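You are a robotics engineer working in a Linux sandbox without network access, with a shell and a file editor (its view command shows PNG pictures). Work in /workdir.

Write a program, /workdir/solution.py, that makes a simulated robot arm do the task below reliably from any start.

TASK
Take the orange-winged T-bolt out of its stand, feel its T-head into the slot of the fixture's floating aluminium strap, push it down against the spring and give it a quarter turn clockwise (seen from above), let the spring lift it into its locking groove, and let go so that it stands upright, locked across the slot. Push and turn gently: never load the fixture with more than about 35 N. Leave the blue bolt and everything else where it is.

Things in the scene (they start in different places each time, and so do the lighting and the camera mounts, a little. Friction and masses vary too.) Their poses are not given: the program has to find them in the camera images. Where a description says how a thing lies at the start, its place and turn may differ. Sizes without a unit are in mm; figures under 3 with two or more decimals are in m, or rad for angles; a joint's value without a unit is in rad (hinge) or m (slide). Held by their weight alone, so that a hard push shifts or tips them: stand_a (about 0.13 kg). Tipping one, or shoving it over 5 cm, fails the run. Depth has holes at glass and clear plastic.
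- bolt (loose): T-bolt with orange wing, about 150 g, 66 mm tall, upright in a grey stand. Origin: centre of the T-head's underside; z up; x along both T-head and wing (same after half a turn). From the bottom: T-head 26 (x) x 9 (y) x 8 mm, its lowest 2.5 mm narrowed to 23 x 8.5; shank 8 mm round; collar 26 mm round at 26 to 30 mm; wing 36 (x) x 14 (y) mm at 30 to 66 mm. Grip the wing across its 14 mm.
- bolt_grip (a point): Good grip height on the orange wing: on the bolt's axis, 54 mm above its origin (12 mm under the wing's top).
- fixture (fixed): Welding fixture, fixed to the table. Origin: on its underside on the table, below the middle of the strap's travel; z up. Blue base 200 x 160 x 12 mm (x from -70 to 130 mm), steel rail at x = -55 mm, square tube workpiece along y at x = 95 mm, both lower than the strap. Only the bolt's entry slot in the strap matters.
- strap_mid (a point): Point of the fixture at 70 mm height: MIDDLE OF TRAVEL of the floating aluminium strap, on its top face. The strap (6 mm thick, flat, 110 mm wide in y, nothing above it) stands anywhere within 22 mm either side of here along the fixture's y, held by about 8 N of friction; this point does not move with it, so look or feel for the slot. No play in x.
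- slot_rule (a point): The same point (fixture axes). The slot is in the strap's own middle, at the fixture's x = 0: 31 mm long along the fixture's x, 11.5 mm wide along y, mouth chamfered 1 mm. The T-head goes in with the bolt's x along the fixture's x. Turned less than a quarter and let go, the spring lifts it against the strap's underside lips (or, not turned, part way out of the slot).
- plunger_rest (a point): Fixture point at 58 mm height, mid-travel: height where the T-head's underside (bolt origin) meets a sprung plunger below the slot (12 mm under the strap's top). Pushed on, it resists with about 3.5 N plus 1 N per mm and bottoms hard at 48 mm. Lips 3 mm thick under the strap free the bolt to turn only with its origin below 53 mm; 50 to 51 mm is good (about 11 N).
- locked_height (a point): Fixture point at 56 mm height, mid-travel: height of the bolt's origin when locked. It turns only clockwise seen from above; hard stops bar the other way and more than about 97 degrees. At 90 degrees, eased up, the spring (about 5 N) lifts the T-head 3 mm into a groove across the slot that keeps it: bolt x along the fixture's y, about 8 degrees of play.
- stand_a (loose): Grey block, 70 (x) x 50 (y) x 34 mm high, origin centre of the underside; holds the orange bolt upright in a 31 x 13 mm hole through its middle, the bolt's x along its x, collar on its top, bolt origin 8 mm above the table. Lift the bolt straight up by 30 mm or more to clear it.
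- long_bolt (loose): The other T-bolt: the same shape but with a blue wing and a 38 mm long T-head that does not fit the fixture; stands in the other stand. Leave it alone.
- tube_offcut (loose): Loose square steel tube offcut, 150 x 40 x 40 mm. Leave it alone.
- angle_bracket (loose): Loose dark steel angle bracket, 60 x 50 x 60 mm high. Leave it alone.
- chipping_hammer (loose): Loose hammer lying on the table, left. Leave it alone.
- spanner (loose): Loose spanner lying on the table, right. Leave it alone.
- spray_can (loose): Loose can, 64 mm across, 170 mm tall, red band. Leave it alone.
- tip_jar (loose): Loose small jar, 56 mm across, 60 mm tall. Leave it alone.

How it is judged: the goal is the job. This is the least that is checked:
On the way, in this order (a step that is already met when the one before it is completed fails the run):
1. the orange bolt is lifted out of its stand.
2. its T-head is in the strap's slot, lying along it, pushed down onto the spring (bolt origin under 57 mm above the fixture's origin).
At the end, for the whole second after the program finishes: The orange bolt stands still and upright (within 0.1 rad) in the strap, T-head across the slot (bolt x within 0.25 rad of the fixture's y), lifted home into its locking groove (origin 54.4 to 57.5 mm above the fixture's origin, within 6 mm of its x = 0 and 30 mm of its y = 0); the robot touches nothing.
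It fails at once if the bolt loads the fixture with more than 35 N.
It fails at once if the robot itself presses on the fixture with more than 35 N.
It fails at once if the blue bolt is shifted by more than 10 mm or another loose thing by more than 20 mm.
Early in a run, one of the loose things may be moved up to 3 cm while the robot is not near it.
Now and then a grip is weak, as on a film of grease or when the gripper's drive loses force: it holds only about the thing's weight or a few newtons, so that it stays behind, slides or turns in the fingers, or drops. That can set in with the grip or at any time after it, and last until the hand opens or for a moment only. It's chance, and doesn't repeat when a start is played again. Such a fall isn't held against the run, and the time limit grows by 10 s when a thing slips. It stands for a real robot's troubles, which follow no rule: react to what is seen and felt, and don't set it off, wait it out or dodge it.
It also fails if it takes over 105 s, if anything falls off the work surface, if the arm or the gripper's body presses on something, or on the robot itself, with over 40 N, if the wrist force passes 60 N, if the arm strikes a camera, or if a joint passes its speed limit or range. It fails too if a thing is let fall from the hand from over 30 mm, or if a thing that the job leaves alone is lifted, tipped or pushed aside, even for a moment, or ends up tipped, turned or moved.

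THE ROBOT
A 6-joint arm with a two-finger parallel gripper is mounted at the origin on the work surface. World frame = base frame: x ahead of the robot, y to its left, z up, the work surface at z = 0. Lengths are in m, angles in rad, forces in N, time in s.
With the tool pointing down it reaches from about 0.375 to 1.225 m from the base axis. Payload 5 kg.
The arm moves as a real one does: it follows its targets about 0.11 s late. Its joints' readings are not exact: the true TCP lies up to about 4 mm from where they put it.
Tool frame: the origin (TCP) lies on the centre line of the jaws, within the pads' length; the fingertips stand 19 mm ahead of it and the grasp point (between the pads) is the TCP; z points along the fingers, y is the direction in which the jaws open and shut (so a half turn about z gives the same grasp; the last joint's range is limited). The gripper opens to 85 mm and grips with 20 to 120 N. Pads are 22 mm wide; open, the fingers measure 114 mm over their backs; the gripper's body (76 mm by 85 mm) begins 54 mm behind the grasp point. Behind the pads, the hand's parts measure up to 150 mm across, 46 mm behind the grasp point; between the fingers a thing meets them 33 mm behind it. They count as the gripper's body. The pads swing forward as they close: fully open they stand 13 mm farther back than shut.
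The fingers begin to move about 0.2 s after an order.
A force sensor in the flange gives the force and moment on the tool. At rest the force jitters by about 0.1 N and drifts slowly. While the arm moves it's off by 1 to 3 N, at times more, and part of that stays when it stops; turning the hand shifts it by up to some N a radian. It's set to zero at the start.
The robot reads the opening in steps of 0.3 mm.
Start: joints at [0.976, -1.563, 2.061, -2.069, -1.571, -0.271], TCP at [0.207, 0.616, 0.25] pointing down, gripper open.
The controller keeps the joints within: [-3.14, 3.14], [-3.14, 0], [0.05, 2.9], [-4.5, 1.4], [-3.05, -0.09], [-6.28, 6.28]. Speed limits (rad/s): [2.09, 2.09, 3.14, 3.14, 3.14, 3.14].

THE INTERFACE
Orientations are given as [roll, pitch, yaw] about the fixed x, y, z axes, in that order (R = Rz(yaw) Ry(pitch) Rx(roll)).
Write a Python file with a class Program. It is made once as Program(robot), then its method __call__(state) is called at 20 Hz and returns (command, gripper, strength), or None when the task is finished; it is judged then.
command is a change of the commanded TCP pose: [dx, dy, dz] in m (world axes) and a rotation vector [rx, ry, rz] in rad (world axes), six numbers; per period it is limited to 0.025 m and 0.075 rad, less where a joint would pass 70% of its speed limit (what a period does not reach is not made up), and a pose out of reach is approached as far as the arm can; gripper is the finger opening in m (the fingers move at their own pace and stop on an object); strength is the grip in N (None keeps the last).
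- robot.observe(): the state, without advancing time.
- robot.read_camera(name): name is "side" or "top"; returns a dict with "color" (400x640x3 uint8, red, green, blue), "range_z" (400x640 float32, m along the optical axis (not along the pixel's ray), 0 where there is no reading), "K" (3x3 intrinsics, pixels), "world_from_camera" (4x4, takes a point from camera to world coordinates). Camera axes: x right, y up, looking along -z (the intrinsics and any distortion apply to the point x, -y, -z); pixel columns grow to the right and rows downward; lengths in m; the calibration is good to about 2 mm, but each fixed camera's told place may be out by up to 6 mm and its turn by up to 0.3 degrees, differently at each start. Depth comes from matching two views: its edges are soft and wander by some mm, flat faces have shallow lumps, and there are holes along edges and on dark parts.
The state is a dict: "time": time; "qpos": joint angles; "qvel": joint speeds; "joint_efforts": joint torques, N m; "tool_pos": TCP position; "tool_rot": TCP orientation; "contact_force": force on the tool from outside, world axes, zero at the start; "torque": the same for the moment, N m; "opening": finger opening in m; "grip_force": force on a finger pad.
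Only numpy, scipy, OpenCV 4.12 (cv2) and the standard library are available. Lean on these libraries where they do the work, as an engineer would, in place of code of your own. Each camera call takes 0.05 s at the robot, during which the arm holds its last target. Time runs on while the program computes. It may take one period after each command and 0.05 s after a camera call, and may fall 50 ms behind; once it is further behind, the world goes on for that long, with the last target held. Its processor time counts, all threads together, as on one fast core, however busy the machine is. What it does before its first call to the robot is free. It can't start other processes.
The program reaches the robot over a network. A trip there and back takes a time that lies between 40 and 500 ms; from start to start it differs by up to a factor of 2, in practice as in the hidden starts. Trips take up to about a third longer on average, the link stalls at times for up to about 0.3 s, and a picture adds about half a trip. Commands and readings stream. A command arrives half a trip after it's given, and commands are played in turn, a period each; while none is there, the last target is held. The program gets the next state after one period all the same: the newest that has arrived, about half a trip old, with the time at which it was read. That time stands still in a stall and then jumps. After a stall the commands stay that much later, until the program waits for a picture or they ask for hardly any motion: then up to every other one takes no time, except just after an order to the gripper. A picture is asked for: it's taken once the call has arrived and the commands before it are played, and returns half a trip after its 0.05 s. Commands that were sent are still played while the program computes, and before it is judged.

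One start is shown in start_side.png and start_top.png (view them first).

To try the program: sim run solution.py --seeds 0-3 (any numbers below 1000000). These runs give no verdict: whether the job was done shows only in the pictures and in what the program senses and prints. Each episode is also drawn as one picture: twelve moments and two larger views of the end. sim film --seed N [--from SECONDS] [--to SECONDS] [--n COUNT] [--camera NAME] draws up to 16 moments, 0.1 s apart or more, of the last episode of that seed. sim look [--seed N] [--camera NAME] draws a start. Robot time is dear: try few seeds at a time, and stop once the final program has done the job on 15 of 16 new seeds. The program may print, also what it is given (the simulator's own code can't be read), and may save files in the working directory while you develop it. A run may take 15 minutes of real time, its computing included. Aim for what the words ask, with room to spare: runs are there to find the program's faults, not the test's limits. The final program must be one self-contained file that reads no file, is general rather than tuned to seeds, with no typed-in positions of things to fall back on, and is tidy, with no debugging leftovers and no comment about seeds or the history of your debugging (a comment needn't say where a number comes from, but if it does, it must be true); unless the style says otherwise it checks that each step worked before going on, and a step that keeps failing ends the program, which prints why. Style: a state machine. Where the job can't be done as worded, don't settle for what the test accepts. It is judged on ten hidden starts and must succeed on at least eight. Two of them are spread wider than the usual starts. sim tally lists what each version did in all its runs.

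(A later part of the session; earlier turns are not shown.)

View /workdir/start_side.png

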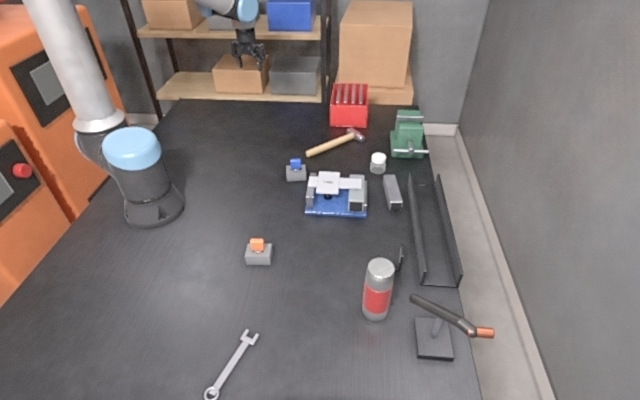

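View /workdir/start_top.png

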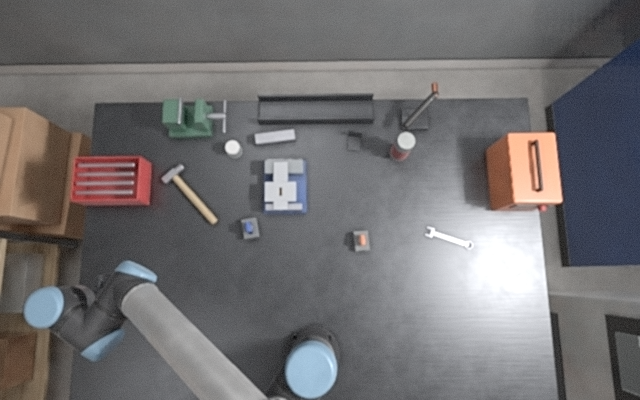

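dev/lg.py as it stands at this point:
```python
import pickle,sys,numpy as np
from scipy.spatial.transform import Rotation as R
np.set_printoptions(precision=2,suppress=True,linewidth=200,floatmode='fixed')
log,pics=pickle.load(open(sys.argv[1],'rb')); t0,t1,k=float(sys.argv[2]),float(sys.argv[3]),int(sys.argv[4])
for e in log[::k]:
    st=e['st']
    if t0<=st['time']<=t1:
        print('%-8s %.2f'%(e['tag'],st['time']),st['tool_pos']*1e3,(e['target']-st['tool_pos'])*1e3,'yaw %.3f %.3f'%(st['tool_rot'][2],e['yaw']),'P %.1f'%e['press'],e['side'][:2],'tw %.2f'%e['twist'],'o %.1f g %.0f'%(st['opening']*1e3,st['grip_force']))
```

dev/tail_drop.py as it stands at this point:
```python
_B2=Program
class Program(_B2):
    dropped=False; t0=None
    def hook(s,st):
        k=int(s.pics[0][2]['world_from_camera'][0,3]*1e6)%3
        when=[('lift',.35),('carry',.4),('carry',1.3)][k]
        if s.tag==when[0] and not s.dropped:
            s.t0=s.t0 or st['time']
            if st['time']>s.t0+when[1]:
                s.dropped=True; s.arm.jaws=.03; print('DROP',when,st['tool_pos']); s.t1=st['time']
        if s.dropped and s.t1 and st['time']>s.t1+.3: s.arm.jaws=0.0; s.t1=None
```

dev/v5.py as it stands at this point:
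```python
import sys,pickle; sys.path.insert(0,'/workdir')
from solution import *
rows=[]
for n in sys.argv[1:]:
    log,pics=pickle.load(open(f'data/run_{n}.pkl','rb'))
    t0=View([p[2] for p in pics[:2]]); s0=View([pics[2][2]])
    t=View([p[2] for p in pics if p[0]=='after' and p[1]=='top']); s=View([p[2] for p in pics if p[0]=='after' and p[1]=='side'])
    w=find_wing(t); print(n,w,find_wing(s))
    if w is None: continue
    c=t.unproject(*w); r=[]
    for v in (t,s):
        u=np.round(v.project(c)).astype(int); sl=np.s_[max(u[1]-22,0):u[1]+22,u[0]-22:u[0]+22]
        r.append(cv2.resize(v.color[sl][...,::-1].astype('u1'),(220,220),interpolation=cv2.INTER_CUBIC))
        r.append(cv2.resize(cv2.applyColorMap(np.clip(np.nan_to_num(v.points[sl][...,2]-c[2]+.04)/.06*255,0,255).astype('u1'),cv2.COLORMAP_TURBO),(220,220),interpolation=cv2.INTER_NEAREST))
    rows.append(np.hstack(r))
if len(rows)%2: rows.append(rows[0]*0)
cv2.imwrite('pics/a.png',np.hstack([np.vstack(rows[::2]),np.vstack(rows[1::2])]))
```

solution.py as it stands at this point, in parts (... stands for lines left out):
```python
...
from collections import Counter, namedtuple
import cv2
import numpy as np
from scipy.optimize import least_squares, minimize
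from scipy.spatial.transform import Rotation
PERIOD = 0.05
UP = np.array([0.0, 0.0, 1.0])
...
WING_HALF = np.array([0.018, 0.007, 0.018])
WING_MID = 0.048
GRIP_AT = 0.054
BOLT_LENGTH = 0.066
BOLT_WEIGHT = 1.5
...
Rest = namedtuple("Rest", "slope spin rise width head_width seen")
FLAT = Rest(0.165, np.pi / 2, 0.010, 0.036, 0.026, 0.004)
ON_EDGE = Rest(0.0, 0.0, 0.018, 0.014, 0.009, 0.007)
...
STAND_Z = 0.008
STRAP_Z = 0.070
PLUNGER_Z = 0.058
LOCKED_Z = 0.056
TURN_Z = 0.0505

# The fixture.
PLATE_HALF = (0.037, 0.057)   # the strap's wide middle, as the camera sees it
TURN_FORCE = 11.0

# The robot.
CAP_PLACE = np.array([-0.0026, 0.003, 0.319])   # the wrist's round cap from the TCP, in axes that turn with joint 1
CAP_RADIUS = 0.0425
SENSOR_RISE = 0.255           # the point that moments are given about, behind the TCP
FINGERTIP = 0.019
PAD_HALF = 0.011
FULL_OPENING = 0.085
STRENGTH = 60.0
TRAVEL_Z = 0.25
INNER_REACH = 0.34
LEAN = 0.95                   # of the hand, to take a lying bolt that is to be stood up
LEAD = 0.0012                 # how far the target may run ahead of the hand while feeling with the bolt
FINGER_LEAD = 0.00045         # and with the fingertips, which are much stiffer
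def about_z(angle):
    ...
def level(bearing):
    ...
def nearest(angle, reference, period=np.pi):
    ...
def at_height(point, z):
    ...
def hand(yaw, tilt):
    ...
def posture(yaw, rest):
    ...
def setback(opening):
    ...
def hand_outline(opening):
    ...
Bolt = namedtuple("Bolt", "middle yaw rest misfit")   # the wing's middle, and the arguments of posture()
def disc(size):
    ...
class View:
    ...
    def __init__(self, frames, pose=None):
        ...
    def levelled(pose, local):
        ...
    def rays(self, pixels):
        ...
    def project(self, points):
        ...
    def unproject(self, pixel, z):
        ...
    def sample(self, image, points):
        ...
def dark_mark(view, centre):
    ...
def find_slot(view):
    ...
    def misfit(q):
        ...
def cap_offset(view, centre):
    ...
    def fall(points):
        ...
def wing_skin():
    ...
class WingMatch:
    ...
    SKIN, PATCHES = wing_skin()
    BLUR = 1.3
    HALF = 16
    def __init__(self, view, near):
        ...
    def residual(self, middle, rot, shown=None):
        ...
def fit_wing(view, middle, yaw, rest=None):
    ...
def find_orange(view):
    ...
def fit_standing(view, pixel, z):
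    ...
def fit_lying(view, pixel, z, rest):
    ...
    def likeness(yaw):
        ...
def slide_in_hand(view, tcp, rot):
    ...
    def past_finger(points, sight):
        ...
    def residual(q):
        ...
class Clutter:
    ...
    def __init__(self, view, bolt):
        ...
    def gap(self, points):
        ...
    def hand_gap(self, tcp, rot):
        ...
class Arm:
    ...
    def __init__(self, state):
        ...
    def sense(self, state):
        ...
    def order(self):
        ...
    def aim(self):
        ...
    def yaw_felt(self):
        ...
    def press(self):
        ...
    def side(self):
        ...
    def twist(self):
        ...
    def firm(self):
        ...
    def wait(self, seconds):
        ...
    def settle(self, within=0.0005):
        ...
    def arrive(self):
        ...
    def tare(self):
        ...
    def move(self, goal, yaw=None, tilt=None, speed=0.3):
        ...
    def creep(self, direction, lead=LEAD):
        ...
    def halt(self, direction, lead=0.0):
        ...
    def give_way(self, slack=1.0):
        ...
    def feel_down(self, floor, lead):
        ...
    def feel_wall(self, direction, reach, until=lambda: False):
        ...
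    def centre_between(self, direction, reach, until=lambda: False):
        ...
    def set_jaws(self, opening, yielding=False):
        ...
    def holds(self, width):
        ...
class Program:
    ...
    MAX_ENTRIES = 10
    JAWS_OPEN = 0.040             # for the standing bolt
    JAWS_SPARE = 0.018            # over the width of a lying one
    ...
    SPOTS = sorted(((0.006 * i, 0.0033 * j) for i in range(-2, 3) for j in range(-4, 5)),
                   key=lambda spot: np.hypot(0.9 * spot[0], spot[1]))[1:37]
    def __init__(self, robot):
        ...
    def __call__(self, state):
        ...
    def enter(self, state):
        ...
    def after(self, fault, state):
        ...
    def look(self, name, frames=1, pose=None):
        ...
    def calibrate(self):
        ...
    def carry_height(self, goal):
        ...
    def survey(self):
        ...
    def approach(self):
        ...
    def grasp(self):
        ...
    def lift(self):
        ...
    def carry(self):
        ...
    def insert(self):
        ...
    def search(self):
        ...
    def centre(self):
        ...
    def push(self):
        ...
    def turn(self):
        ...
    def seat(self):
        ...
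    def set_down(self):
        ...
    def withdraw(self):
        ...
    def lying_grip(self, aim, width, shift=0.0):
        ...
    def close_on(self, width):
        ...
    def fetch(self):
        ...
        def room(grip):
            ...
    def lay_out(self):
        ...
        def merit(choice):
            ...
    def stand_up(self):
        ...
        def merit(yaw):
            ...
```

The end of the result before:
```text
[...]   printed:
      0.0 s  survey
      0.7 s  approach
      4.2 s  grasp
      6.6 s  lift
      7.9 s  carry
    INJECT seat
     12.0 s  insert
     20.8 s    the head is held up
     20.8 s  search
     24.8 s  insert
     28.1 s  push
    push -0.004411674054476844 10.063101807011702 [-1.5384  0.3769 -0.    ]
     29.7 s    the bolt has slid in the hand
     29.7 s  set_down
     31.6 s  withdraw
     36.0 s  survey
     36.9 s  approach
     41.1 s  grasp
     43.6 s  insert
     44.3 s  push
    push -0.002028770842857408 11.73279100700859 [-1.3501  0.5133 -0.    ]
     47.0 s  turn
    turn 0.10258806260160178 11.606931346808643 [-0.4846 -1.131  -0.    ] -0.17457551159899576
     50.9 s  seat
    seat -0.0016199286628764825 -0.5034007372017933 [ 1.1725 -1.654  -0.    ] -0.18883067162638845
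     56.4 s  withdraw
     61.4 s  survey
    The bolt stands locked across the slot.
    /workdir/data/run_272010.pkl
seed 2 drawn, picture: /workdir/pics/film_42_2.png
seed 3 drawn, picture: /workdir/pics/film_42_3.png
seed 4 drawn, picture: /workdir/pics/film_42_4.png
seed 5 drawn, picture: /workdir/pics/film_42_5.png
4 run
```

```bash
cd /workdir; cat > dev/v12.py <<'E'
import sys,pickle,glob,time; sys.path.insert(0,'/workdir')
from solution import *
np.set_printoptions(precision=1,suppress=True,linewidth=200)
ims=[];i2=[]
for f in sorted(glob.glob('data/run_*')):
    log,pics=pickle.load(open(f,'rb'))
    t=View([p[2] for p in pics[:2]]);s=View([pics[2][2]]);slot,_=find_slot(t);se=dark_mark(s,slot)[0]-slot
    g=[(e['st']['time'],e['st']['grip_force'],e['tag']) for e in log if .012<e['st']['opening']<.0145 and e['st']['grip_force']<45 and e['tag'] not in('withdraw',)]
    if len(g)>3: print(f,'WEAK',g[0],g[len(g)//2],g[-1],[(e['tag'],e['st']['time']) for a,e in zip(log,log[1:]) if a['tag']!=e['tag'] and e['tag']=='lift'])
    for tag,n,c,st in pics:
        if n=='top' and tag in('approach','carry','fetch'):
            v=View([c],t.pose);ctr=st['tool_pos']+about_z(st['qpos'][0]).apply(CAP_PLACE);e=cap_offset(v,ctr)
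            if len(ims)<24:
                away=ctr-v.eye;sp=np.array([level(np.arctan2(away[1],away[0])+a) for a in np.linspace(-np.pi,np.pi,180)])
                im=v.sample(v.color,ctr+(0 if e is None else e)+sp[None]*np.linspace(.025,.06,140)[:,None,None])[...,::-1].clip(0,255).astype('u1').copy()
                im[70,::4]=(0,0,255) if e is None else (0,160,0);ims.append(im)
        if n=='side' and tag=='carry':
            v=View([c],s.pose);print(f,end=' ');slide_in_hand(v,st['tool_pos']+(0 if e is None else .85*e)+se,Rotation.from_euler('xyz',st['tool_rot']))
            m=WingMatch(v,st['tool_pos']-.014*UP);w=np.ix_(m.rows,m.cols)
            i2.append(np.vstack([cv2.resize(v.color[w][...,::-1].astype('u1'),(180,180),interpolation=0),cv2.resize(np.dstack([(m.seen.reshape(33,33)/m.seen.max()*255).astype('u1')]*3),(180,180),interpolation=0)]))
cv2.imwrite('pics/a.png',np.vstack([np.hstack(ims[i:i+8]) for i in (0,8,16)]+[np.hstack(i2[:8])]))
E
python3 dev/v12.py
```

View /workdir/pics/a.png

```text
data/run_253033.pkl WEAK (11.3667, 25.871896147727966, 'carry') (11.3667, 25.871896147727966, 'carry') (11.3667, 25.871896147727966, 'carry') [('lift', 9.5583)]
data/run_255061.pkl WEAK (8.725, 43.88989448547363, 'grasp') (32.4, 22.138025515596382, 'insert') (52.7167, 43.63572359340374, 'grasp') [('lift', 8.9917), ('lift', 24.25)]
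data/run_255061.pkl inhand [-1.1  2.1 -1. ] 0.10799331514286241
data/run_265990.pkl inhand [-1.4  0.4 -1.4] 0.1866133490422109
data/run_268142.pkl WEAK (6.225, 44.71886157989502, 'grasp') (7.675, 33.554370403289795, 'carry') (8.7667, 33.551799058914185, 'carry') [('lift', 6.4667)]
data/run_268142.pkl inhand [-2.9  6.2 -2.9] 0.05347977259323835
data/run_272010.pkl inhand [ 0.3 -0.8  0.4] 0.09808397262541124
data/run_272430.pkl inhand [0.2 2.5 0.3] 0.08975606762350506
data/run_284861.pkl inhand [-0.6  2.1 -0.6] 0.046363158794477784
data/run_294895.pkl inhand [ 0.   4.1 -0. ] 0.2142872363030457
data/run_297391.pkl inhand [-1.2 -0.2 -1.2] 0.08515320682010219
data/run_297857.pkl inhand [-0.  -1.7 -0. ] 0.03018257241789246
```

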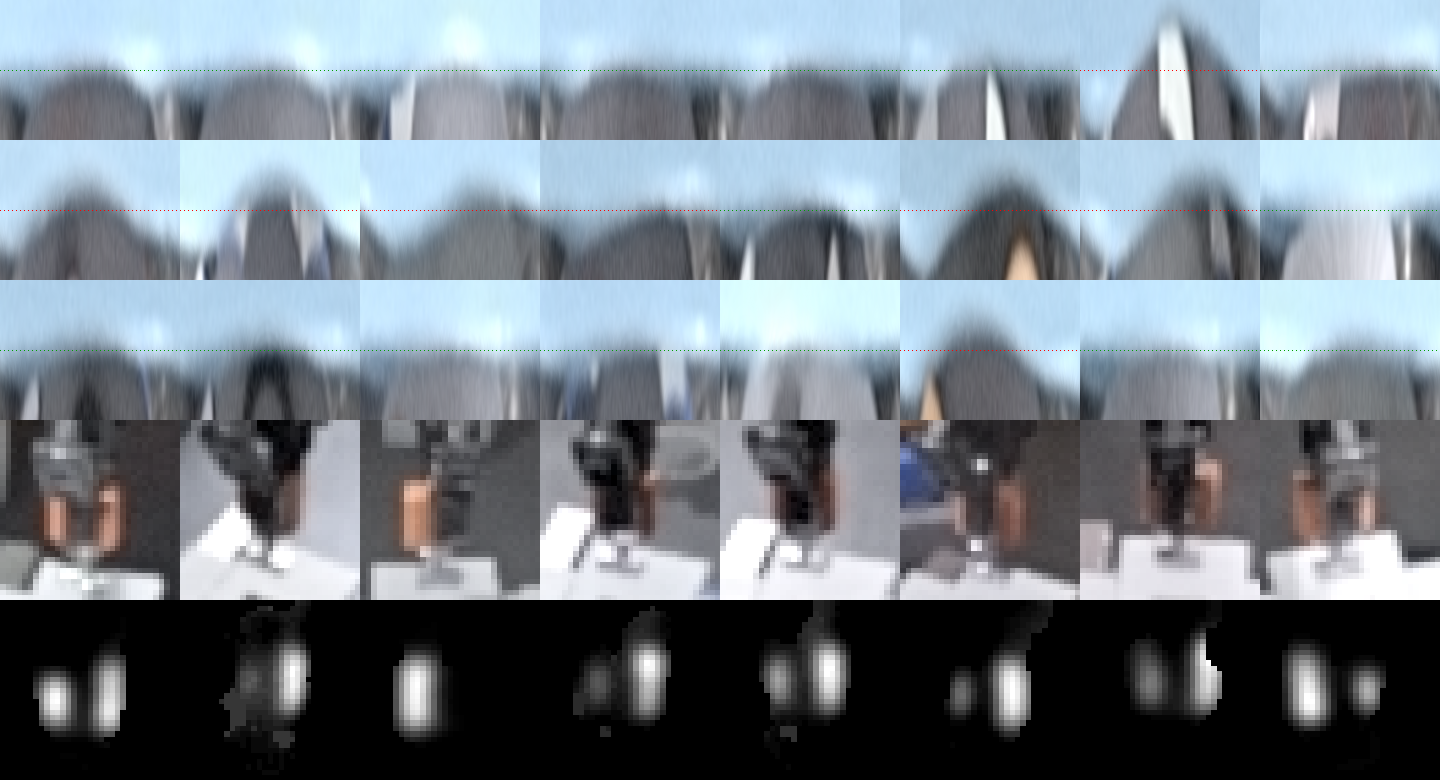

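```bash
cd /workdir; python3 dev/lg.py data/run_272010.pkl 12 26 8 | cut -c1-150; cat > dev/v13.py <<'E'
import sys,pickle,glob,time; sys.path.insert(0,'/workdir')
import solution as S
from solution import *
np.set_printoptions(precision=1,suppress=True,linewidth=200)
truth={'265990':(2.1,-4.3),'294895':(-.8,-1.9),'284861':(-1.7,-4.4),'272010':(-1.9,-4.95),'297391':(-1.4,2.55),'297857':(6.1,-5.5),'272430':(-3.3,-1.1)}
V=[]
for f in sorted(glob.glob('data/run_*')):
    log,pics=pickle.load(open(f,'rb'))
    t=View([p[2] for p in pics[:2]])
    for tag,n,c,st in pics:
        if n=='top' and tag in('approach','carry','fetch'): V.append((f[9:15],tag,View([c],t.pose),st))
for R,h in ((.0425,.319),(.044,.312),(.045,.308),(.046,.305),(.047,.303),(.046,.312),(.046,.298)):
    S.CAP_RADIUS=R;none=0;D=[];per={}
    for k,tag,v,st in V:
        e=cap_offset(v,st['tool_pos']+h*UP)
        if e is None: none+=1;continue
        rot=about_z(-st['qpos'][0]);per.setdefault(k,[]).append(e[:2]*1e3)
        if tag=='carry' and k in truth: D.append(rot.apply(e*1e3-np.r_[truth[k],0]/.85)[:2])
    print(R,h,'none',none,len(V),'vs truth',np.mean(D,0),np.std(D,0),'mean',np.mean([np.mean(p,0) for p in per.values()],0),'within',np.sqrt(np.mean([np.var(p,0,ddof=1) for p in per.values() if len(p)>1],0)))
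E
python3 dev/v13.py
```

```text
insert   12.07 [628.86 -27.09 130.85] [ 0.13 -0.04 -0.45] yaw -0.217 -0.217 P -0.1 [-0.03 -0.00] tw -0.01 o 13.1 g 58
insert   12.48 [628.86 -27.08 129.63] [ 0.13 -0.04 -1.20] yaw -0.217 -0.217 P -0.4 [ 0.01 -0.00] tw -0.01 o 13.1 g 58
insert   12.88 [628.85 -27.08 127.77] [ 0.13 -0.05 -1.20] yaw -0.217 -0.217 P 0.1 [-0.01  0.00] tw -0.01 o 13.1 g 58
insert   13.28 [628.86 -27.09 125.91] [ 0.13 -0.04 -1.20] yaw -0.217 -0.217 P -0.5 [ 0.07 -0.05] tw -0.01 o 13.1 g 58
insert   13.66 [628.97 -27.11 124.24] [ 0.02 -0.02 -1.20] yaw -0.217 -0.217 P 4.5 [-0.66  0.29] tw -0.01 o 13.1 g 59
insert   14.08 [629.38 -27.22 123.53] [-0.40  0.10 -1.20] yaw -0.217 -0.217 P 6.9 [0.26 0.45] tw -0.01 o 13.1 g 61
insert   14.48 [629.37 -27.23 123.04] [-0.38  0.10 -0.70] yaw -0.217 -0.217 P 7.6 [0.12 0.43] tw -0.02 o 13.1 g 62
insert   14.87 [629.40 -27.23 122.57] [-0.42  0.11 -0.70] yaw -0.217 -0.217 P 8.5 [-0.27  0.53] tw -0.01 o 13.1 g 63
insert   15.26 [629.42 -27.24 122.07] [-0.44  0.12 -0.70] yaw -0.217 -0.217 P 8.4 [-0.21  0.52] tw -0.01 o 13.1 g 64
insert   15.67 [629.45 -27.24 121.41] [-0.47  0.12 -0.70] yaw -0.217 -0.217 P 8.7 [-0.07  0.49] tw -0.01 o 13.1 g 66
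insert   16.07 [629.48 -27.25 120.75] [-0.50  0.13 -0.70] yaw -0.217 -0.217 P 8.7 [0.01 0.47] tw 0.00 o 13.1 g 67
insert   16.46 [629.48 -27.26 120.31] [-0.49  0.14 -0.70] yaw -0.217 -0.217 P 8.4 [0.13 0.43] tw -0.01 o 13.1 g 68
insert   16.88 [629.47 -27.24 120.07] [-0.48  0.12 -0.70] yaw -0.217 -0.217 P 8.1 [0.19 0.39] tw -0.00 o 13.1 g 69
insert   17.28 [629.50 -27.26 119.90] [-0.52  0.14 -0.70] yaw -0.217 -0.217 P 8.9 [-0.02  0.41] tw 0.00 o 13.1 g 69
insert   17.68 [629.50 -27.26 119.69] [-0.51  0.14 -0.70] yaw -0.217 -0.217 P 8.6 [-0.01  0.31] tw -0.01 o 13.1 g 70
insert   18.07 [629.51 -27.26 119.53] [-0.52  0.14 -0.70] yaw -0.217 -0.217 P 8.7 [0.02 0.36] tw -0.00 o 13.1 g 70
insert   18.48 [629.52 -27.27 119.34] [-0.53  0.14 -0.70] yaw -0.217 -0.217 P 9.3 [-0.00  0.48] tw -0.00 o 13.1 g 71
insert   18.88 [629.52 -27.26 119.18] [-0.53  0.14 -0.70] yaw -0.217 -0.217 P 9.2 [-0.01  0.54] tw -0.01 o 13.1 g 71
insert   19.28 [629.52 -27.28 119.02] [-0.54  0.16 -0.70] yaw -0.217 -0.217 P 9.1 [0.02 0.44] tw -0.01 o 13.1 g 72
insert   19.68 [629.52 -27.27 118.88] [-0.54  0.15 -0.70] yaw -0.217 -0.217 P 9.8 [-0.04  0.50] tw -0.01 o 13.1 g 72
insert   20.07 [629.57 -27.27 118.80] [-0.59  0.15 -0.70] yaw -0.217 -0.217 P 10.9 [-0.52  0.64] tw -0.01 o 13.1 g 73
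insert   20.48 [629.57 -27.29 118.77] [-0.59  0.17 -0.70] yaw -0.217 -0.217 P 11.6 [-0.77  0.71] tw -0.02 o 13.1 g 74
search   20.88 [629.59 -27.28 118.76] [-0.61  0.16 -0.39] yaw -0.217 -0.217 P 11.5 [-0.83  0.73] tw -0.02 o 13.1 g 74
search   21.28 [629.45 -27.24 118.85] [-0.47  0.12  0.21] yaw -0.217 -0.217 P 7.6 [0.78 0.20] tw -0.01 o 13.1 g 74
search   21.68 [628.89 -27.08 119.59] [0.22 0.55 0.17] yaw -0.217 -0.217 P -0.1 [ 0.11 -0.08] tw -0.02 o 13.1 g 72
search   22.07 [629.09 -25.92 119.61] [0.40 1.14 0.15] yaw -0.217 -0.217 P -0.4 [ 0.12 -0.11] tw -0.02 o 13.1 g 72
search   22.48 [629.47 -24.27 119.62] [0.39 1.14 0.14] yaw -0.217 -0.217 P -0.4 [ 0.09 -0.12] tw -0.01 o 13.1 g 72
search   22.88 [629.58 -23.76 119.62] [-1.31 -6.58  0.14] yaw -0.217 -0.217 P -0.6 [ 0.10 -0.01] tw -0.01 o 13.1 g 72
search   23.27 [628.15 -30.26 119.61] [ 0.12 -0.08 -1.25] yaw -0.217 -0.217 P -1.0 [ 0.09 -0.01] tw -0.01 o 13.1 g 72
search   23.68 [628.68 -30.46 118.90] [-0.41  0.12 -0.54] yaw -0.217 -0.217 P 10.5 [-2.09  0.67] tw -0.03 o 13.1 g 76
search   24.07 [628.35 -29.64 119.50] [1.34 5.74 0.26] yaw -0.217 -0.217 P -0.7 [ 0.03 -0.25] tw -0.01 o 13.1 g 72
search   24.48 [629.59 -23.87 119.06] [ 0.10 -0.03 -0.70] yaw -0.217 -0.217 P -0.6 [ 0.06 -0.12] tw 0.01 o 13.1 g 72
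insert   24.88 [629.56 -23.85 118.22] [ 0.13 -0.04 -0.75] yaw -0.217 -0.217 P -0.5 [ 0.05 -0.14] tw -0.00 o 13.1 g 72
insert   25.28 [629.57 -23.86 116.72] [ 0.12 -0.04 -1.20] yaw -0.217 -0.217 P -0.4 [ 0.08 -0.12] tw -0.01 o 13.1 g 72
insert   25.68 [629.56 -23.86 114.86] [ 0.13 -0.04 -1.20] yaw -0.217 -0.217 P -0.0 [ 0.07 -0.04] tw -0.01 o 13.1 g 72
0.0425 0.319 none 8 33 vs truth [-3.   3.3] [1.4 1.6] mean [-3.8  1. ] within [1.  1.9]
0.044 0.312 none 2 33 vs truth [-2.7  3.7] [1.1 1.7] mean [-3.4  0.6] within [1.2 1.6]
0.045 0.308 none 0 33 vs truth [-2.4  3.5] [0.9 1.6] mean [-3.1  0.6] within [1.3 1.4]
0.046 0.305 none 2 33 vs truth [-2.5  3.3] [0.8 1.5] mean [-3.1  0.5] within [1.5 1.2]
0.047 0.303 none 3 33 vs truth [-2.9  3. ] [0.7 1.4] mean [-3.4  0.5] within [1.6 0.9]
0.046 0.312 none 2 33 vs truth [-4.5  2.3] [0.7 1.4] mean [-4.8  0.3] within [1.5 1.5]
0.046 0.298 none 2 33 vs truth [-0.6  4.2] [0.8 1.8] mean [-1.5  0.6] within [1.5 2.1]
```

```bash
cd /workdir; sed -i 's/\[-0.0026, 0.003, 0.319\]/[-0.0024, 0.0034, 0.307]/; s/CAP_RADIUS = 0.0425/CAP_RADIUS = 0.0452/' solution.py
sed -i "s/('carry',1.3)/('carry',.85)/" dev/tail_drop.py
cat solution.py dev/tail.py dev/tail_drop.py > dev/run2.py; sim run dev/run2.py --seeds 7-10 | grep -v -E "^    (moved|inhand)" | sed -E 's/rest=Rest\(slope=([0-9.]+)[^)]*\)/\1/g; s/np.float64//g'
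```

```text
seed 7: ran (85.88 s, 0.58 s of it while the program computed)
  peaks (forces smoothed over 0.04 s; joint_speed as a share of its limit): {'wrist_N': 13.13, 'joint_speed': 0.45}
  printed:
      0.0 s  survey
    slot [472.3847 -42.3709  70.    ] -0.2706804362506985 [2.146  3.3529 0.    ] 0.06212025690281475 [Bolt(middle=array([ 0.5237, -0.3787,  0.056 ]), yaw=(0.23703463370171457), rest=None, misfit=(0.019278919237323035))]
      0.9 s  approach
    cap [-0.0036 -0.0067  0.    ]
      6.9 s  grasp
      9.6 s  lift
     11.0 s  carry
    DROP ('carry', 0.4) [ 0.5315 -0.3368  0.1588]
     12.9 s    the bolt has left the hand
     12.9 s  withdraw
     16.7 s  survey
    slot [473.2905 -42.4233  70.    ] -0.2722307698643539 [0.9986 2.6863 0.    ] 0.01141852778392316 [Bolt(middle=array([ 0.4581, -0.2801,  0.01  ]), yaw=(3.56), 0.165, misfit=(0.022956047775645343)), Bolt(middle=array([ 0.4561, -0.279 ,  0.018 ]), yaw=(3.56), 0.0, misfit=(0.15486105219350632))]
     18.1 s  fetch
    room [0.012, 0.012, 0.012]
    cap [-0.0037 -0.0058  0.    ]
     25.9 s  lay_out
    lay [ 0.3962 -0.271   0.01  ] -1.9 1.0637750691914578
     32.5 s  stand_up
    standup [0.0282 0.     0.0468] 1.2985655569305425 1.2415926535897932 -0.7857963267948966
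     40.7 s  insert
     44.5 s    the head is held up
     44.5 s  search
     47.9 s  insert
     51.8 s  set_down
     52.9 s  withdraw
     57.4 s  survey
    slot [473.2905 -42.4233  70.    ] -0.2722307698643539 [0.9986 2.6863 0.    ] 0.10803205521299752 [Bolt(middle=array([ 0.4712, -0.043 ,  0.106 ]), yaw=(-0.2894102391186137), rest=None, misfit=(0.03627054540943399))]
     58.7 s  approach
    cap [-0.0036 -0.0037  0.    ]
     63.4 s  grasp
     65.9 s  insert
     66.8 s  push
    push -0.0018581044831979948 11.777593291346152 [-1.3362  0.5343 -0.    ]
     69.9 s  turn
    turn 0.10281916270820654 11.55577579126244 [ 0.7667  2.2348 -0.    ] -0.022104345301626034
     74.4 s  seat
    seat 0.0011880761578618587 1.0631300469490312 [ 1.3099 -0.299  -0.    ] -0.04376631289016509
     78.0 s  withdraw
     83.1 s  survey
    slot [473.2905 -42.4233  70.    ] -0.2722307698643539 [0.9986 2.6863 0.    ] 0.10813626281636213 [Bolt(middle=array([ 0.4695, -0.0436,  0.106 ]), yaw=(1.2921655357757726), rest=None, misfit=(0.025766022396157596))]
    The bolt stands locked across the slot.
    /workdir/data/run_253033.pkl
seed 8: stopped at 64.54 s: the force at the wrist passed 60 N (64.54 s, 0.63 s of it while the program computed)
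  peaks (forces smoothed over 0.04 s; joint_speed as a share of its limit): {'wrist_N': 62.09, 'joint_speed': 0.36}
  printed:
      0.0 s  survey
    slot [539.8641 -29.6068  70.    ] 0.28296380097916807 [-0.1865 -4.6301  0.    ] 0.0643533403902764 [Bolt(middle=array([0.4979, 0.2448, 0.056 ]), yaw=(-0.08613017571019892), rest=None, misfit=(0.02244645224998669))]
      0.6 s  approach
    cap [ 0.0028 -0.0063  0.    ]
      4.1 s  grasp
      6.5 s  lift
      7.8 s  carry
    DROP ('carry', 0.85) [0.5397 0.0634 0.1589]
    cap [-0.0014 -0.0096  0.    ]
      9.8 s    the bolt has left the hand
      9.8 s  withdraw
     14.1 s  survey
    slot [539.8641 -29.6068  70.    ] 0.28296380097916807 [-0.1865 -4.6301  0.    ] 0.09354002511681037 [Bolt(middle=array([ 0.6099, -0.0139,  0.0895]), yaw=(4.64), 0.165, misfit=(0.06887330473336134)), Bolt(middle=array([ 0.6092, -0.0147,  0.0865]), yaw=(4.64), 0.0, misfit=(0.028188076882738614))]
     15.2 s  fetch
    room [(0.008004099247148984), 0.012, 0.012]
    cap [ 0.0012 -0.0092  0.    ]
     24.7 s    the lying bolt could not be gripped
     24.7 s  withdraw
     29.0 s  survey
    slot [539.8641 -29.6068  70.    ] 0.28296380097916807 [-0.1865 -4.6301  0.    ] 0.09432126268957286 [Bolt(middle=array([ 0.6095, -0.0136,  0.0903]), yaw=(4.64), 0.165, misfit=(0.0689577350321433)), Bolt(middle=array([ 0.6089, -0.0143,  0.0873]), yaw=(4.64), 0.0, misfit=(0.02778998148377116))]
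     30.0 s  fetch
    room [(0.008860250381082775), 0.012, 0.012]
    cap [ 0.001 -0.009  0.   ]
     39.4 s    the lying bolt could not be gripped
     39.4 s  withdraw
     43.7 s  survey
    slot [539.8641 -29.6068  70.    ] 0.28296380097916807 [-0.1865 -4.6301  0.    ] 0.09592056461873444 [Bolt(middle=array([ 0.6084, -0.0136,  0.0919]), yaw=(4.64), 0.165, misfit=(0.06969570566969763)), Bolt(middle=array([ 0.6077, -0.0143,  0.0889]), yaw=(4.6000000000000005), 0.0, misfit=(0.02744078101145738))]
     44.6 s  fetch
    room [(0.007165511585794622), 0.012, 0.012]
    cap [ 0.0002 -0.0097  0.    ]
     54.4 s    the lying bolt could not be gripped
     54.4 s  withdraw
     58.6 s  survey
    slot [539.8641 -29.6068  70.    ] 0.28296380097916807 [-0.1865 -4.6301  0.    ] 0.09498987988544094 [Bolt(middle=array([ 0.6094, -0.0132,  0.091 ]), yaw=(4.6000000000000005), 0.165, misfit=(0.06942167271237215)), Bolt(middle=array([ 0.6088, -0.014 ,  0.088 ]), yaw=(5.84), 0.0, misfit=(0.027525077212042857))]
     59.6 s  fetch
    room [0.012, (0.007824637913726588), 0.012]
    cap [-0.0008 -0.0097  0.    ]
seed 9: ran (85.3 s, 0.54 s of it while the program computed)
  peaks (forces smoothed over 0.04 s; joint_speed as a share of its limit): {'wrist_N': 18.94, 'joint_speed': 0.44}
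  printed:
      0.0 s  survey
    slot [602.9728 -79.659   70.    ] 0.27815574968989254 [-7.2716  1.5202  0.    ] 0.0649495777601583 [Bolt(middle=array([0.4217, 0.3361, 0.056 ]), yaw=(0.7163106642054863), rest=None, misfit=(0.049753344818845))]
      0.7 s  approach
    cap [0.0058 0.0053 0.    ]
      3.7 s  grasp
      6.2 s  lift
      7.6 s  carry
    DROP ('carry', 0.4) [0.4275 0.3214 0.1589]
      9.0 s    the bolt has left the hand
      9.0 s  withdraw
     12.6 s  survey
    slot [602.4907 -79.3395  70.    ] 0.2748934023556502 [-6.3593  0.927   0.    ] 0.010178908489352434 [Bolt(middle=array([0.5589, 0.1756, 0.01  ]), yaw=(4.96), 0.165, misfit=(0.023227923257320853)), Bolt(middle=array([0.5573, 0.1736, 0.018 ]), yaw=(4.92), 0.0, misfit=(0.14292640252364197))]
     13.9 s  fetch
    room [0.012, 0.012, 0.012]
    cap [0.0051 0.004  0.    ]
     19.8 s  lay_out
    lay [0.4586 0.1418 0.01  ] -0.34999999999999987 1.0492029616279772
     26.3 s  stand_up
    standup [0.0282 0.     0.0468] -1.2959029244392468 2.7915926535897935 -0.7857963267948966
     38.1 s  insert
     41.2 s    the head is held up
     41.2 s  search
     45.7 s  insert
     49.6 s  set_down
     51.1 s  withdraw
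     55.9 s  survey
    slot [602.4907 -79.3395  70.    ] 0.2748934023556502 [-6.3593  0.927   0.    ] 0.11037956228387658 [Bolt(middle=array([ 0.6012, -0.0796,  0.106 ]), yaw=(0.3369744120050887), rest=None, misfit=(0.02578598187621614))]
     57.1 s  approach
    cap [0.0044 0.0014 0.    ]
     61.8 s  grasp
     64.4 s  insert
     65.3 s  push
    push -0.005997251464108205 11.889865233197378 [-0.8677  0.2523 -0.    ]
     70.0 s  turn
    turn 0.09858284875580393 11.78310165918306 [-0.0943  0.1108 -0.    ] 0.09122777595556361
     74.6 s  seat
    seat 0.0014184298984466909 1.3319965930578166 [ 2.6765 -0.8847 -0.    ] 0.061841077719318654
     77.9 s  withdraw
     82.7 s  survey
    slot [602.4907 -79.3395  70.    ] 0.2748934023556502 [-6.3593  0.927   0.    ] 0.11077966657873983 [Bolt(middle=array([ 0.6013, -0.0791,  0.106 ]), yaw=(1.8303917716383056), rest=None, misfit=(0.014132840375227945))]
    The bolt stands locked across the slot.
    /workdir/data/run_282910.pkl
seed 10: ran (71.13 s, 0.56 s of it while the program computed)
  peaks (forces smoothed over 0.04 s; joint_speed as a share of its limit): {'wrist_N': 12.05, 'joint_speed': 0.58}
  printed:
      0.0 s  survey
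    slot [615.6819  62.0319  70.    ] -0.3515463278183924 [-0.1138  6.4541  0.    ] 0.06641753897604497 [Bolt(middle=array([ 0.4091, -0.1907,  0.056 ]), yaw=(0.8082074092474067), rest=None, misfit=(0.029142594372660063))]
      0.9 s  approach
    cap [-0.0036 -0.0067  0.    ]
      6.8 s  grasp
      9.5 s  lift
    DROP ('lift', 0.35) [ 0.412  -0.1849  0.0635]
     10.8 s    the bolt has left the hand
     10.8 s  withdraw
     15.5 s  survey
    slot [615.7229  61.5591  70.    ] -0.35206511074360786 [0.1164 6.7246 0.    ] 0.06365149258705416 [Bolt(middle=array([ 0.4095, -0.1915,  0.056 ]), yaw=(0.88842126869681), rest=None, misfit=(0.030076339785516465)), Bolt(middle=array([ 0.4088, -0.1915,  0.0597]), yaw=(0.08), 0.165, misfit=(0.05478419724650772))]
     17.0 s  approach
    cap [-0.0032 -0.0068  0.    ]
     22.6 s  grasp
     25.3 s    the fingers do not hold the wing
     25.3 s  withdraw
     30.8 s  survey
    slot [616.3555  61.5099  70.    ] -0.3471261944918361 [-0.2995  6.5676  0.    ] 0.06347335270695731 [Bolt(middle=array([ 0.4115, -0.1934,  0.056 ]), yaw=(0.8630667272829762), rest=None, misfit=(0.02838440755408823)), Bolt(middle=array([ 0.4108, -0.1934,  0.0595]), yaw=(6.28), 0.165, misfit=(0.05863598911994902))]
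     32.2 s  approach
    cap [-0.003  -0.0066  0.    ]
     37.8 s  grasp
     40.4 s  lift
     41.9 s  carry
    cap [-0.0007 -0.0071  0.    ]
     45.6 s  insert
     51.6 s  push
    push 0.000737068914133443 11.912290154716494 [-1.2636  0.1724 -0.    ]
     54.8 s  turn
    turn 0.10516148190664863 12.372403771015156 [-3.6536  2.2061 -0.    ] -0.11899216239605785
     59.7 s  seat
    seat 0.0003010640646048668 0.9898544693825139 [ 1.3243  0.2079 -0.    ] -0.15858927604834577
     63.1 s  withdraw
     68.3 s  survey
    slot [616.3555  61.5099  70.    ] -0.3471261944918361 [-0.2995  6.5676  0.    ] 0.11396821378408228 [Bolt(middle=array([0.6163, 0.061 , 0.106 ]), yaw=(1.3163536649069085), rest=None, misfit=(0.020831818904893766))]
    The bolt stands locked across the slot.
    /workdir/data/run_264519.pkl
seed 7 drawn, picture: /workdir/pics/film_46_7.png
seed 8 drawn, picture: /workdir/pics/film_46_8.png
seed 9 drawn, picture: /workdir/pics/film_46_9.png
seed 10 drawn, picture: /workdir/pics/film_46_10.png
4 run
```

```bash
cd /workdir; python3 dev/lg.py data/run_264519.pkl 24.3 25.6 2 | cut -c1-150; python3 dev/lg.py data/run_282910.pkl 64 71 8 | cut -c1-150; sed -e "s/p\[0\]=='after' and p\[1\]=='top'\]/p[0]=='survey' and p[1]=='top'][2:4]/; s/p\[0\]=='after' and p\[1\]=='side'\]/p[0]=='survey' and p[1]=='side'][1:2]/; s/find_wing/find_orange/g; s/(220,220)/(400,400)/g" dev/v5.py | sed "s/^if len(rows)%2.*//; s/^cv2.imwrite.*/cv2.imwrite('pics\/a.png',np.vstack(rows))/" > dev/v5b.py; ls data/run_268142.pkl -la; sim film --seed 8 --from 14 --to 24 --n 4 --camera top
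```

View /workdir/pics/film_46_8.png

```text
grasp    24.31 [ 412.26 -185.63   62.00] [-0.00 -0.00 -0.00] yaw 0.888 0.888 P -0.1 [0.01 0.08] tw -0.01 o 40.0 g 0
grasp    24.38 [ 412.26 -185.63   62.00] [-0.00  0.00  0.00] yaw 0.888 0.888 P -0.1 [-0.02  0.00] tw -0.00 o 40.0 g 0
grasp    24.52 [ 412.26 -185.64   62.00] [-0.01  0.00 -0.00] yaw 0.888 0.888 P -0.4 [-0.01  0.00] tw 0.00 o 40.0 g 0
grasp    24.62 [ 412.27 -185.64   62.00] [-0.01  0.01 -0.00] yaw 0.888 0.888 P 0.0 [-0.01  0.00] tw 0.00 o 40.0 g 0
grasp    24.72 [ 412.27 -185.63   62.00] [-0.01  0.00 -0.00] yaw 0.888 0.888 P -0.2 [-0.01 -0.02] tw 0.00 o 40.0 g 0
grasp    24.81 [ 412.26 -185.63   61.99] [-0.00 -0.00  0.01] yaw 0.888 0.888 P -0.4 [-0.02  0.01] tw -0.00 o 40.0 g 0
grasp    24.92 [ 412.27 -185.63   62.00] [-0.01 -0.00  0.00] yaw 0.888 0.888 P -0.2 [-0.02 -0.03] tw -0.00 o 25.6 g 0
grasp    25.02 [ 412.35 -185.71   62.10] [-0.09  0.08 -0.10] yaw 0.888 0.888 P 3.5 [-0.90  1.25] tw -0.02 o 13.1 g 58
grasp    25.10 [ 412.34 -185.71   62.10] [-0.09  0.08 -0.10] yaw 0.888 0.888 P 3.9 [-0.67  0.95] tw -0.02 o 13.1 g 58
grasp    25.22 [ 412.34 -185.71   62.09] [-0.08  0.08 -0.09] yaw 0.888 0.888 P 2.9 [-0.55  0.60] tw -0.02 o 13.1 g 59
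withdraw 25.32 [ 412.29 -185.66   62.03] [-0.03  0.02 -0.03] yaw 0.888 0.888 P 0.1 [ 0.00 -0.08] tw 0.00 o 13.9 g 5
withdraw 25.42 [ 412.28 -185.64   62.02] [-0.02  0.01 -0.02] yaw 0.888 0.888 P 0.4 [-0.04 -0.03] tw -0.01 o 13.9 g 4
withdraw 25.49 [ 412.28 -185.66   62.02] [-0.02  0.03 -0.02] yaw 0.888 0.888 P 0.6 [-0.06 -0.00] tw 0.00 o 13.9 g 4
grasp    64.20 [597.56 -80.76 112.05] [-0.03 -0.01 -0.05] yaw 0.337 0.337 P 1.4 [-0.46  0.33] tw 0.00 o 13.1 g 61
insert   64.62 [597.56 -80.76 111.99] [-0.03 -0.01 -1.20] yaw 0.337 0.337 P 2.9 [-0.51  0.32] tw 0.01 o 13.1 g 61
insert   65.01 [597.61 -80.77 110.67] [-0.08  0.01 -1.20] yaw 0.337 0.337 P 4.3 [-0.88  0.48] tw 0.01 o 13.1 g 61
push     65.42 [597.64 -80.79 109.37] [-0.15  0.04 -1.29] yaw 0.337 0.337 P 5.3 [-1.27  0.66] tw 0.00 o 13.1 g 61
push     65.82 [597.65 -80.78 108.09] [-0.23  0.07 -1.32] yaw 0.337 0.337 P 6.0 [-1.53  0.74] tw 0.01 o 13.1 g 61
push     66.20 [597.63 -80.78 106.93] [-0.30  0.11 -1.35] yaw 0.337 0.337 P 7.5 [-1.64  0.74] tw 0.00 o 13.1 g 62
push     66.62 [597.61 -80.77 105.78] [-0.39  0.15 -1.37] yaw 0.337 0.337 P 8.7 [-1.68  0.74] tw 0.01 o 13.1 g 62
push     67.02 [597.59 -80.76 104.65] [-0.47  0.18 -1.39] yaw 0.337 0.337 P 9.6 [-1.61  0.70] tw 0.00 o 13.1 g 62
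push     67.42 [597.58 -80.76 103.52] [-0.46  0.19 -1.34] yaw 0.337 0.337 P 7.2 [ 0.56 -0.12] tw 0.00 o 13.1 g 71
push     67.82 [597.60 -80.78 102.56] [-0.48  0.20 -1.36] yaw 0.337 0.337 P 8.1 [0.03 0.13] tw 0.00 o 13.1 g 71
push     68.22 [597.61 -80.77 101.55] [-0.49  0.20 -1.38] yaw 0.337 0.337 P 9.2 [-0.36  0.33] tw 0.00 o 13.1 g 71
push     68.62 [597.63 -80.77 100.56] [-0.51  0.19 -1.40] yaw 0.337 0.337 P 10.1 [-0.83  0.52] tw -0.00 o 13.1 g 71
push     69.03 [597.63 -80.77  99.54] [-0.54  0.21 -1.41] yaw 0.337 0.337 P 10.6 [-1.25  0.72] tw 0.00 o 13.1 g 71
push     69.42 [597.62 -80.76  98.63] [-0.61  0.25 -1.43] yaw 0.337 0.337 P 11.5 [-1.44  0.75] tw 0.00 o 13.1 g 71
push     69.83 [597.73 -80.80  98.12] [-0.73  0.30 -0.29] yaw 0.337 0.337 P 16.0 [-3.24  1.18] tw -0.00 o 13.1 g 72
turn     70.22 [597.65 -80.79  98.55] [-0.65  0.28 -0.72] yaw 0.332 0.282 P 12.1 [-0.44  0.14] tw 0.02 o 13.1 g 71
turn     70.62 [597.73 -80.83  98.60] [-0.73  0.32 -0.77] yaw 0.263 0.213 P 12.2 [-0.05  0.03] tw 0.03 o 13.1 g 71
turn     71.00 [597.72 -80.82  98.60] [-0.73  0.31 -0.77] yaw 0.205 0.155 P 11.2 [-0.03 -0.02] tw 0.02 o 13.1 g 71
-rw-r--r-- 1 agent agent 23479486 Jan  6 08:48 data/run_268142.pkl
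picture: /workdir/pics/part_2_8.png
```

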